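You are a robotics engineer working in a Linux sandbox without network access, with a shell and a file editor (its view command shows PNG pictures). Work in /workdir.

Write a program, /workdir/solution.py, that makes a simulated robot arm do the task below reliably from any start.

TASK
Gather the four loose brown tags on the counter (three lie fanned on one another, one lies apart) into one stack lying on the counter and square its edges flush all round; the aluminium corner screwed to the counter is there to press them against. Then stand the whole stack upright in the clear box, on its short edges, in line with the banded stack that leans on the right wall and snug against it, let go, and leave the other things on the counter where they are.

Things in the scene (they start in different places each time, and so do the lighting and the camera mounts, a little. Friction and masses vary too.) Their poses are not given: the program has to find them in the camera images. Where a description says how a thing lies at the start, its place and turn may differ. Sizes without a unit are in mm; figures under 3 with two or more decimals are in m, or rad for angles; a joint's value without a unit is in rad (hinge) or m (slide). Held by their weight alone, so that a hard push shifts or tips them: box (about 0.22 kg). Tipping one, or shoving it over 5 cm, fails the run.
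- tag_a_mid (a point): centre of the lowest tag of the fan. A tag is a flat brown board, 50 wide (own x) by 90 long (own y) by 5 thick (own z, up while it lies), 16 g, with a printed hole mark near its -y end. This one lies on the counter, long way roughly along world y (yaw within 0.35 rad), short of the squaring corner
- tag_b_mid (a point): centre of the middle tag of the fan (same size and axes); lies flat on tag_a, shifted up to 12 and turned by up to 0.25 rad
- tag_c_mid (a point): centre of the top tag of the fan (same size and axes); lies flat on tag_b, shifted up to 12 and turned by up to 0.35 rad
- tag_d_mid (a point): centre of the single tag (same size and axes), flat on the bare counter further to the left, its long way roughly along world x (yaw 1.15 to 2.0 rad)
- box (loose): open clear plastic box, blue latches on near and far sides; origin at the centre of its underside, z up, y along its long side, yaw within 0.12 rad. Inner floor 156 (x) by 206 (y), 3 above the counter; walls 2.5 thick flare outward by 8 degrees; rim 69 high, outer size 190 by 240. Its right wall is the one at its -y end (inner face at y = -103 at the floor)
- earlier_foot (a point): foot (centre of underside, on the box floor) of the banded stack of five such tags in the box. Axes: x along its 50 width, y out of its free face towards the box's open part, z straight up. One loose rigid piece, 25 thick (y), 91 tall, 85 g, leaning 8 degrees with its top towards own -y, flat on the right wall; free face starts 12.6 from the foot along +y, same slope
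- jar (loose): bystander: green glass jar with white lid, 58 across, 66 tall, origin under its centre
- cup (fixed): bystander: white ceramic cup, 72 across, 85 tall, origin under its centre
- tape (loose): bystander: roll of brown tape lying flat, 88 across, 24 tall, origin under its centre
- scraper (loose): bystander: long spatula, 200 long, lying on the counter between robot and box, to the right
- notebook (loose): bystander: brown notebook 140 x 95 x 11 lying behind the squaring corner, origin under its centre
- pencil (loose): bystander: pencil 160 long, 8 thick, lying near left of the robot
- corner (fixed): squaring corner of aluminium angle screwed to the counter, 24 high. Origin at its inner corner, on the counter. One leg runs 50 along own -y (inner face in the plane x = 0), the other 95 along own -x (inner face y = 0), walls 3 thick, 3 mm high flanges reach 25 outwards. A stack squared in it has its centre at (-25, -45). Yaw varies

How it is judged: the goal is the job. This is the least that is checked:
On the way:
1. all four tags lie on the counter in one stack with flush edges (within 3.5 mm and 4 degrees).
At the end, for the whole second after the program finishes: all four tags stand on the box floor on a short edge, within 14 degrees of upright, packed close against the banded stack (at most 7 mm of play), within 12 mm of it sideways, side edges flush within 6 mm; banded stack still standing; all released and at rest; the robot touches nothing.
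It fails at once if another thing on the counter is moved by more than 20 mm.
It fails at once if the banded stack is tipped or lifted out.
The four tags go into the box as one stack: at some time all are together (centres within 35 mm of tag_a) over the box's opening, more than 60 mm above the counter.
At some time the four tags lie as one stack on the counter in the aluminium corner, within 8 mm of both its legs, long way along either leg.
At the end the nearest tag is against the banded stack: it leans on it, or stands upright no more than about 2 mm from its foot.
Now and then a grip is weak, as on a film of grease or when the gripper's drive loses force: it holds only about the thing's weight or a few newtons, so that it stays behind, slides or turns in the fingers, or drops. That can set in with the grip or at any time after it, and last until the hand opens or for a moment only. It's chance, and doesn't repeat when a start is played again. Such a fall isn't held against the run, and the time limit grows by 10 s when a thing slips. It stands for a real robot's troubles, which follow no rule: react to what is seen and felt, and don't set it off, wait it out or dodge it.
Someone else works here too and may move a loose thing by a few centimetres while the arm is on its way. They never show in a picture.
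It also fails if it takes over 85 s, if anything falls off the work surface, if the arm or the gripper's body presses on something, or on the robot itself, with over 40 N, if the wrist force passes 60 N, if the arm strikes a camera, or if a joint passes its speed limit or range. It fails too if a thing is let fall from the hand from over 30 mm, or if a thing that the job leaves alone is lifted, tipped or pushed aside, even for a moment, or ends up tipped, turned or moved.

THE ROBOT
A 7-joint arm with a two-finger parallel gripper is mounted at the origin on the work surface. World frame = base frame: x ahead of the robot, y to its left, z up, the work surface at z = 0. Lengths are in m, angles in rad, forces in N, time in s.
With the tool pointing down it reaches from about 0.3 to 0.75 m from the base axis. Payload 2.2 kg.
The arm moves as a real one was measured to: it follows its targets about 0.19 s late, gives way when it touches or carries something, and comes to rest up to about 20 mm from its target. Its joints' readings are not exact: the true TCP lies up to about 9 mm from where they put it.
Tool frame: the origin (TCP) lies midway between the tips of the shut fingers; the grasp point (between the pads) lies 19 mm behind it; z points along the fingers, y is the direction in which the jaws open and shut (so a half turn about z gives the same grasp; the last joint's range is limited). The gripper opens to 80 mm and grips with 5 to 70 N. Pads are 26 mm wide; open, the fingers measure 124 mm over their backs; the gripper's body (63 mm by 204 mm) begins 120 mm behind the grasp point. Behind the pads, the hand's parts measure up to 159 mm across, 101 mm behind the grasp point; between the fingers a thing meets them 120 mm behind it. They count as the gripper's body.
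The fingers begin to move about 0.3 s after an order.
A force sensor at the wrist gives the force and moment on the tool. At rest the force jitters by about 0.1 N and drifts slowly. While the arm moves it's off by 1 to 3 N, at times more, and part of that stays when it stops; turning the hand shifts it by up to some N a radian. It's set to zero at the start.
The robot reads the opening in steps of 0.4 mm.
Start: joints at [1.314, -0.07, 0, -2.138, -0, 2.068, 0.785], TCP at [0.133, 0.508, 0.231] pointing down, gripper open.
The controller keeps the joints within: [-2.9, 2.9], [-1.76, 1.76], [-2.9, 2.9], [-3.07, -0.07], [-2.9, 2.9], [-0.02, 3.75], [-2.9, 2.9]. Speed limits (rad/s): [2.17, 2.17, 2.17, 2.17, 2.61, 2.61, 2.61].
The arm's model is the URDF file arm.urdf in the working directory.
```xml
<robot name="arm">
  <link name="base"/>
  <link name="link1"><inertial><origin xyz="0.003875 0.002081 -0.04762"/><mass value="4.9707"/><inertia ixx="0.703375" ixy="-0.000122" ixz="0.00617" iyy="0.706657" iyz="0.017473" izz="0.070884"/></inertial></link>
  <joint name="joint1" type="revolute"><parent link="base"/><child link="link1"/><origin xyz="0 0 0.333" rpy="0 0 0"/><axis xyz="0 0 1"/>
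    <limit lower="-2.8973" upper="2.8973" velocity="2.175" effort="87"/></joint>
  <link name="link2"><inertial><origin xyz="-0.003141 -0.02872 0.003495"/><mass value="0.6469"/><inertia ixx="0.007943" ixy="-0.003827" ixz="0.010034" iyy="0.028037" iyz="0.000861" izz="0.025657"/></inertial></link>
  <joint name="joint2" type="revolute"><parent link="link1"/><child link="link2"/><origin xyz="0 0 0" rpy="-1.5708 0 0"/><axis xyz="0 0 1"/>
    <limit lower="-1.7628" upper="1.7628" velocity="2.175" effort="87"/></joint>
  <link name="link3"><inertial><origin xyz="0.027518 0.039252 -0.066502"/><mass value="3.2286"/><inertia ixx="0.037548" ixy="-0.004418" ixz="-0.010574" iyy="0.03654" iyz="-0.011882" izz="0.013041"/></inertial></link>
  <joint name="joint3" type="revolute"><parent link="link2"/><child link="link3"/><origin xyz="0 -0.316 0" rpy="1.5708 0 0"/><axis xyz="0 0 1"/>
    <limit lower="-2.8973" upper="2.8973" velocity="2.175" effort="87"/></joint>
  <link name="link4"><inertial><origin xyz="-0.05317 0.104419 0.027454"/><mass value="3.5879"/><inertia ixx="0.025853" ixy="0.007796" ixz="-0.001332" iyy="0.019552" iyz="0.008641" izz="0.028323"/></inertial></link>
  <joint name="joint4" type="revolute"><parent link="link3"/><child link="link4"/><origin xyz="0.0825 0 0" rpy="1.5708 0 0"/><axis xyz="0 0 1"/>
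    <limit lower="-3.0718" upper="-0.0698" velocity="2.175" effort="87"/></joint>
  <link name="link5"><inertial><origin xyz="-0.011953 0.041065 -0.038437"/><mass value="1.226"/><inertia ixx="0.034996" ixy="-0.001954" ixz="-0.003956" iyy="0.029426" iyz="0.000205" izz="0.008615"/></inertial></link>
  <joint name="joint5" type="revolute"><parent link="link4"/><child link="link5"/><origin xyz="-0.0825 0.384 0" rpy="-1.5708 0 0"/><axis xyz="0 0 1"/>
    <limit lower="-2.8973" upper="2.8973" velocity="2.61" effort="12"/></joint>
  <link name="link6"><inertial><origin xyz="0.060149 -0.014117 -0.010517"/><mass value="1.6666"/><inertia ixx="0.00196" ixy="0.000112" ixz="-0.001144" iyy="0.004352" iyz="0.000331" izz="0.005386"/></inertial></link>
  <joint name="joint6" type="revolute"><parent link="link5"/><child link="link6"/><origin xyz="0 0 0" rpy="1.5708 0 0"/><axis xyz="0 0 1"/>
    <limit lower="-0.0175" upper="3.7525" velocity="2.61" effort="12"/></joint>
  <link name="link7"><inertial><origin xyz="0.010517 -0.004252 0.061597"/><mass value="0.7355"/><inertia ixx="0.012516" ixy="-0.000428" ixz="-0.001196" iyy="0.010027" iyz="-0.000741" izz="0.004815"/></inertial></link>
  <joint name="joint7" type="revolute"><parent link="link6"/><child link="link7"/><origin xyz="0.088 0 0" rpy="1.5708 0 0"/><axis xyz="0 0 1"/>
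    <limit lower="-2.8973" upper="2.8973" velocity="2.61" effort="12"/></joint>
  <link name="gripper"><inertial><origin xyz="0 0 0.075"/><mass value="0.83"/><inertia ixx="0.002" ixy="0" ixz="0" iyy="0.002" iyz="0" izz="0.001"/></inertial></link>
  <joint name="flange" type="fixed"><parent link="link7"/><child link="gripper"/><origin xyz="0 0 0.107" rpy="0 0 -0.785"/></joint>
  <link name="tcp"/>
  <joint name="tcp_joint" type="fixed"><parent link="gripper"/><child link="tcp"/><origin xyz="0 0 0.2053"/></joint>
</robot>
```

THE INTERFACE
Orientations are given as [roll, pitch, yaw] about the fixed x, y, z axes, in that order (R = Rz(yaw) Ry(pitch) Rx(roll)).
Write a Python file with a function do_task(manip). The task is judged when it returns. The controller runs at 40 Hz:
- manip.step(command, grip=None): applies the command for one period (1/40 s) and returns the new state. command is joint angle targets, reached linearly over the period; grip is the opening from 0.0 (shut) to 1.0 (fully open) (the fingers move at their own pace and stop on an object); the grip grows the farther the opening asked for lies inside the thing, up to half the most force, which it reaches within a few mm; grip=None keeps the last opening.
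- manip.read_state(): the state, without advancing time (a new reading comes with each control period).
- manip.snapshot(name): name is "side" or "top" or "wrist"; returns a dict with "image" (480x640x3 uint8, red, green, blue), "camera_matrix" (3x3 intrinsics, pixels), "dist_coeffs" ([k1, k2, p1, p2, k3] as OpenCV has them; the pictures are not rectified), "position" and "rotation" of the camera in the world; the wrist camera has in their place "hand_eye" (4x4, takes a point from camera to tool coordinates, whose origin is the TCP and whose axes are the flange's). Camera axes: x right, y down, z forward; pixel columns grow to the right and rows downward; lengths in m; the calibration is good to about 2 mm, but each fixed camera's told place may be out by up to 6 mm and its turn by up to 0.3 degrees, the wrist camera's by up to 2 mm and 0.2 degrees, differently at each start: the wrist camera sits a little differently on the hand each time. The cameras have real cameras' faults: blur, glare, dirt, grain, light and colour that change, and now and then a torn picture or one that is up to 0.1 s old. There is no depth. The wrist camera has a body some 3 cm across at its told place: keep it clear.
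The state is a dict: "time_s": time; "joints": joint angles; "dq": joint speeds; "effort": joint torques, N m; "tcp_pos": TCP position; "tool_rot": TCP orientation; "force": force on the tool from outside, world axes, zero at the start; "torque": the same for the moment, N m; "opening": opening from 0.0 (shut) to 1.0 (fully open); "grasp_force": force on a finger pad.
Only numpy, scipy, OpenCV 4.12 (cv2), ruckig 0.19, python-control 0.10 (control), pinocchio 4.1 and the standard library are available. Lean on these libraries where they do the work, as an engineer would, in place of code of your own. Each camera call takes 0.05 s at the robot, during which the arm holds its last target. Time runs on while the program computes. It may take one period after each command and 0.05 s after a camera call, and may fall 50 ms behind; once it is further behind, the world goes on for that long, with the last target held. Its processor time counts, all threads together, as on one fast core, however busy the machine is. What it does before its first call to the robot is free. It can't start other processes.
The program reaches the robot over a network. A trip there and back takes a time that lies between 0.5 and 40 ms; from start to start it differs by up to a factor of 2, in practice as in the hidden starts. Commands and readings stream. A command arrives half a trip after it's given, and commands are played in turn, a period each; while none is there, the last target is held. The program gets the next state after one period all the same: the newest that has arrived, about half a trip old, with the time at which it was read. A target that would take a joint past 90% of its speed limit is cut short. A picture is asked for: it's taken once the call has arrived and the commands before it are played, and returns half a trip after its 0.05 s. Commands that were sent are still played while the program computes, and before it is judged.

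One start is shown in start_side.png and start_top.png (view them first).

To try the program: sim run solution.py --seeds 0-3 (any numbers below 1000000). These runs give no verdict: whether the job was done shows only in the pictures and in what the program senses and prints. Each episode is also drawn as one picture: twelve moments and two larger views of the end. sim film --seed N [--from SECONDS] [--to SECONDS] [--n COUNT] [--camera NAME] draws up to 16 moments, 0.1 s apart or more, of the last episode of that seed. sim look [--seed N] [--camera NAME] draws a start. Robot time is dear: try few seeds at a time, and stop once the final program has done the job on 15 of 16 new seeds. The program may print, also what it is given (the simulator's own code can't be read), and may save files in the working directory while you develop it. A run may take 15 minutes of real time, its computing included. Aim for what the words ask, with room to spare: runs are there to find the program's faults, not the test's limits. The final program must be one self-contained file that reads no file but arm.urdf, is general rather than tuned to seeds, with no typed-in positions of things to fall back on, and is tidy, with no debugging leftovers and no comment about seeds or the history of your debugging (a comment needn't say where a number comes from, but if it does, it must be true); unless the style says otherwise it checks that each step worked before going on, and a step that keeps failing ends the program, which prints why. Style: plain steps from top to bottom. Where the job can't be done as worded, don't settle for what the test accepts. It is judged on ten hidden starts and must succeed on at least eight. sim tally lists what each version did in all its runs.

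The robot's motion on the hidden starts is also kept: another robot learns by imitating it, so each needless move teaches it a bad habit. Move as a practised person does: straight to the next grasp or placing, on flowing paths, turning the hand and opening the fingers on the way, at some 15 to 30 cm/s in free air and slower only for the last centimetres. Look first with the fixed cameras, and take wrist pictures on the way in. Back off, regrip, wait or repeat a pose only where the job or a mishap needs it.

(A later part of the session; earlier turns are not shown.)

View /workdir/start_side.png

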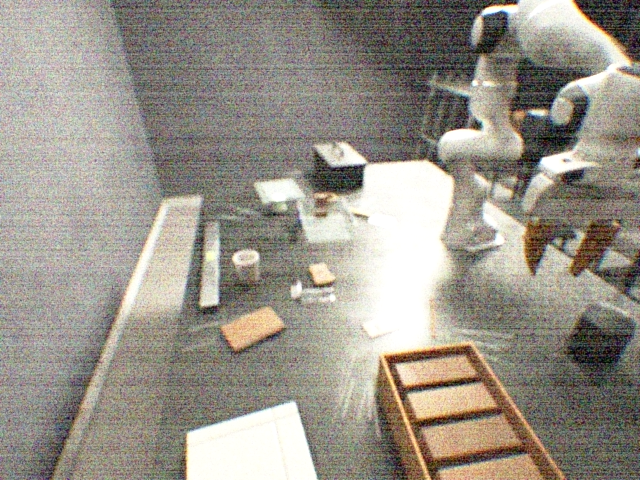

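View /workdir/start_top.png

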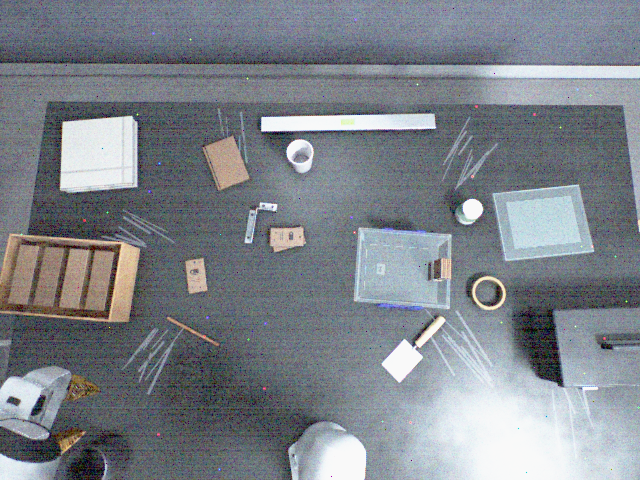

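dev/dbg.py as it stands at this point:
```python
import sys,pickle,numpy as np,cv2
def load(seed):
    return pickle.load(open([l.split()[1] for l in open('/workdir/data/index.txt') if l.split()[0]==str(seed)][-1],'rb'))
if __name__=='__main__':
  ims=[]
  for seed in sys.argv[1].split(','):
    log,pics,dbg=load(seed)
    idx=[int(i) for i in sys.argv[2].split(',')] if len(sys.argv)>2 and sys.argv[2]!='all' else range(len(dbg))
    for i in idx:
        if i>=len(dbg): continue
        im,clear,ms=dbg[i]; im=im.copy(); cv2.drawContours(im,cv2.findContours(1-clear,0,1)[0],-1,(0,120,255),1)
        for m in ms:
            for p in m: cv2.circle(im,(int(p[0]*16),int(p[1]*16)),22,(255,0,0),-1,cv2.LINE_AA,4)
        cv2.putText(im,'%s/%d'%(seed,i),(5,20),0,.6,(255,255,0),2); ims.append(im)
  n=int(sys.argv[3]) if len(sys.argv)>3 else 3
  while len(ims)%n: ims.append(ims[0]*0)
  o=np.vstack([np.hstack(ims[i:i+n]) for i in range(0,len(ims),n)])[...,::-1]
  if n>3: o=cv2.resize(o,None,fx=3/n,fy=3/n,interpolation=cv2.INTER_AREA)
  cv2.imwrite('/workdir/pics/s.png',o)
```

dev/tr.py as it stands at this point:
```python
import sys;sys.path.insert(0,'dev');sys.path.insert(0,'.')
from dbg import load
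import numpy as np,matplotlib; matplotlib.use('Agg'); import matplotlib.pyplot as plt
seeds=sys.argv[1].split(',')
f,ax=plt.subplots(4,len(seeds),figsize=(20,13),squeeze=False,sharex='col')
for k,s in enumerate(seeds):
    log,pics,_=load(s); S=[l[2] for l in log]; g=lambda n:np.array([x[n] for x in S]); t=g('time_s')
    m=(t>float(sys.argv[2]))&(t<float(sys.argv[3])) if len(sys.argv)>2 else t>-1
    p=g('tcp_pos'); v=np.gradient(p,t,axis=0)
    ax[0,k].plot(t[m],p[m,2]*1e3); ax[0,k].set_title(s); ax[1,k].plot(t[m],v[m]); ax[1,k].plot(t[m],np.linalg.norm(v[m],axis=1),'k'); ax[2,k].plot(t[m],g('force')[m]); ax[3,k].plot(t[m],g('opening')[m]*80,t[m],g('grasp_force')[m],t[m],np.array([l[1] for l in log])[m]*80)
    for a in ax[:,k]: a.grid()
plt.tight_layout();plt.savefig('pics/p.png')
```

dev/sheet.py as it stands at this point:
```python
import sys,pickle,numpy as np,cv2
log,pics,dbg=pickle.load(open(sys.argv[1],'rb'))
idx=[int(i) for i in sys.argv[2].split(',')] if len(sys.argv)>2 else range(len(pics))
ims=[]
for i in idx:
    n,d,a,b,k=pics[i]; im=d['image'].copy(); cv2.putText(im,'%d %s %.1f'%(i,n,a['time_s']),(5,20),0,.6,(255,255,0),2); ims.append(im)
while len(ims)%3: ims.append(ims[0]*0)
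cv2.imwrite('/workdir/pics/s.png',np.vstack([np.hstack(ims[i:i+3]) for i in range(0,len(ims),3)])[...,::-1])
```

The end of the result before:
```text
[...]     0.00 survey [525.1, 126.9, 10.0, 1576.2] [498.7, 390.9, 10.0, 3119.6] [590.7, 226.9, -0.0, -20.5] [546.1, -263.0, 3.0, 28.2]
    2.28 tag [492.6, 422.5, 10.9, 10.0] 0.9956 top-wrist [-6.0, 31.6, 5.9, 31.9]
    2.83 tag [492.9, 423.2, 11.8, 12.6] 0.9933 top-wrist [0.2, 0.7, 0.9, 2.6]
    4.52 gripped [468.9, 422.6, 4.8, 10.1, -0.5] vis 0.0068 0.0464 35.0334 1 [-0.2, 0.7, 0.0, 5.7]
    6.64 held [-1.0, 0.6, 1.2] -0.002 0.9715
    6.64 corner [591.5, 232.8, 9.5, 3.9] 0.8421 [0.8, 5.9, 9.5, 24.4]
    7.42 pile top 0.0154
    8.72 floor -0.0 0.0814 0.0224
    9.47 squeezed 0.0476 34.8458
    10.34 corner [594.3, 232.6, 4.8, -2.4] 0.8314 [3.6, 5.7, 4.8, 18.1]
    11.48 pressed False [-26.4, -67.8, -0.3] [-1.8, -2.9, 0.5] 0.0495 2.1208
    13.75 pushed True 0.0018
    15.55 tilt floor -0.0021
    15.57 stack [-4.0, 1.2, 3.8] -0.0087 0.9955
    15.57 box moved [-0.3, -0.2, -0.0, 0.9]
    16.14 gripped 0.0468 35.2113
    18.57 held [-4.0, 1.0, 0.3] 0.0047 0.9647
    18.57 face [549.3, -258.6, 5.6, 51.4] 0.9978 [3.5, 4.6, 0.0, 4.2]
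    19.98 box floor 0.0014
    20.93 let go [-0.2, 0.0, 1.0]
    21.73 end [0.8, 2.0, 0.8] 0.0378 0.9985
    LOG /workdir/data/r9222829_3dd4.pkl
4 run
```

```bash
cd /workdir; cat > dev/zoom.py <<'E'
import sys;sys.path.insert(0,'dev')
from dbg import load
import cv2,numpy as np
rows=[]
for seed in sys.argv[1].split(','):
    dbg=load(seed)[2]; r=[]
    for i in map(int,sys.argv[2].split(',')):
        im,clear,ms=dbg[max(min(i,len(dbg)-1),-len(dbg))]; im=im.copy()
        for m in ms:
            for p in m[::2]: cv2.circle(im,(int(p[0]*16),int(p[1]*16)),14,(255,0,0),-1,cv2.LINE_AA,4)
        im=im[20:400,170:444].copy(); cv2.putText(im,'%s/%d'%(seed,i),(5,20),0,.6,(255,255,0),2); r.append(im)
    rows.append(np.hstack(r))
cv2.imwrite('pics/s.png',np.vstack(rows)[...,::-1])
E
python3 dev/zoom.py 0,1,2,3 -8,-7,-6,-5,-4,-3,-2; python3 dev/tr.py 0,2,3 9 16
```

View /workdir/pics/s.png

View /workdir/pics/p.png

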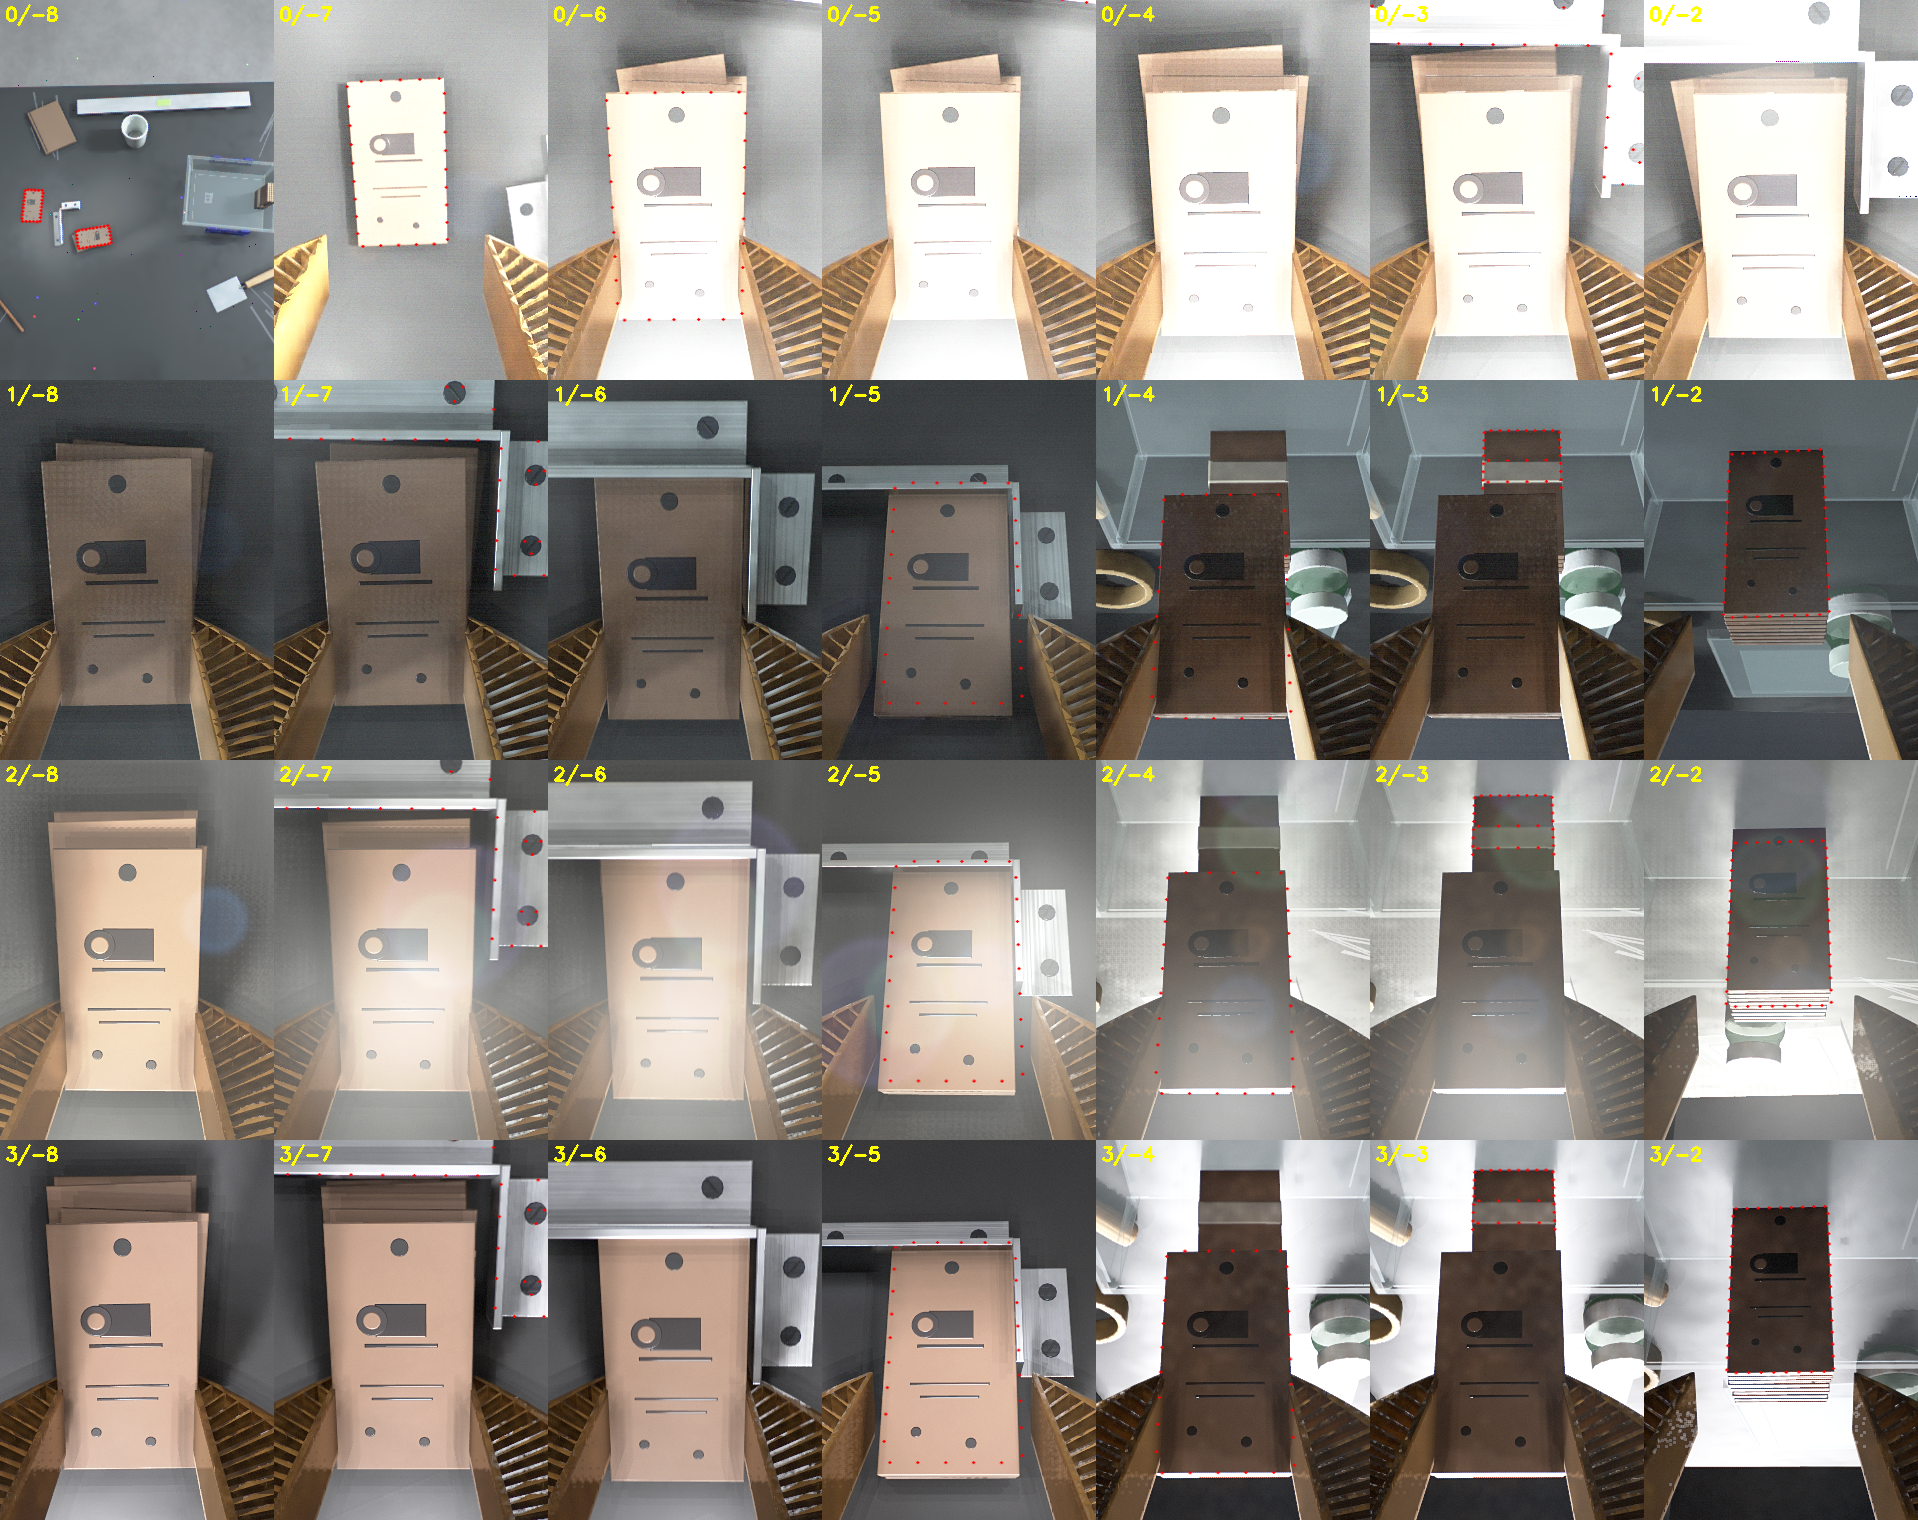

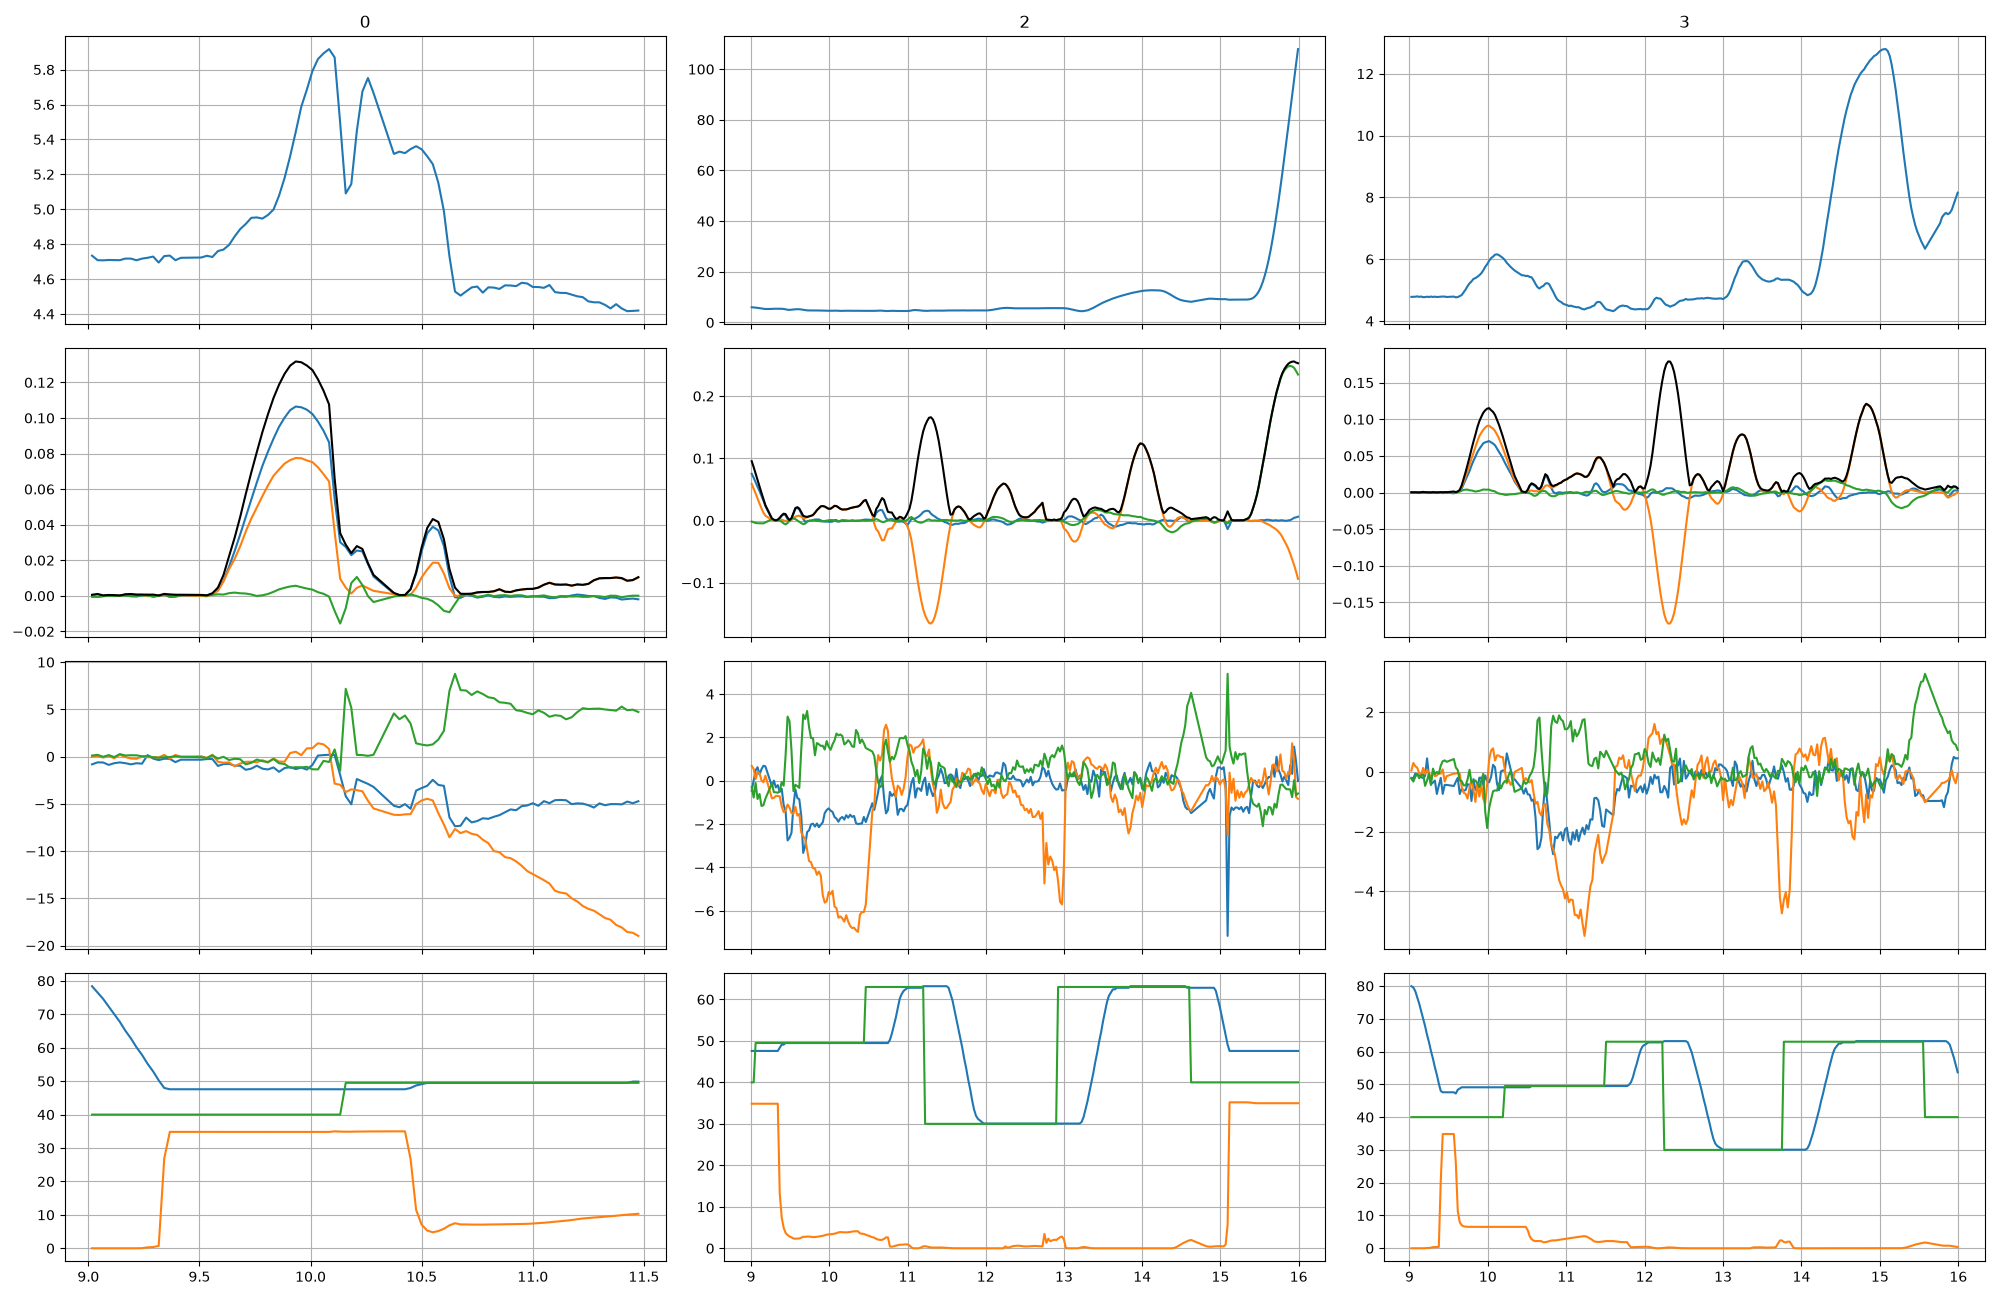

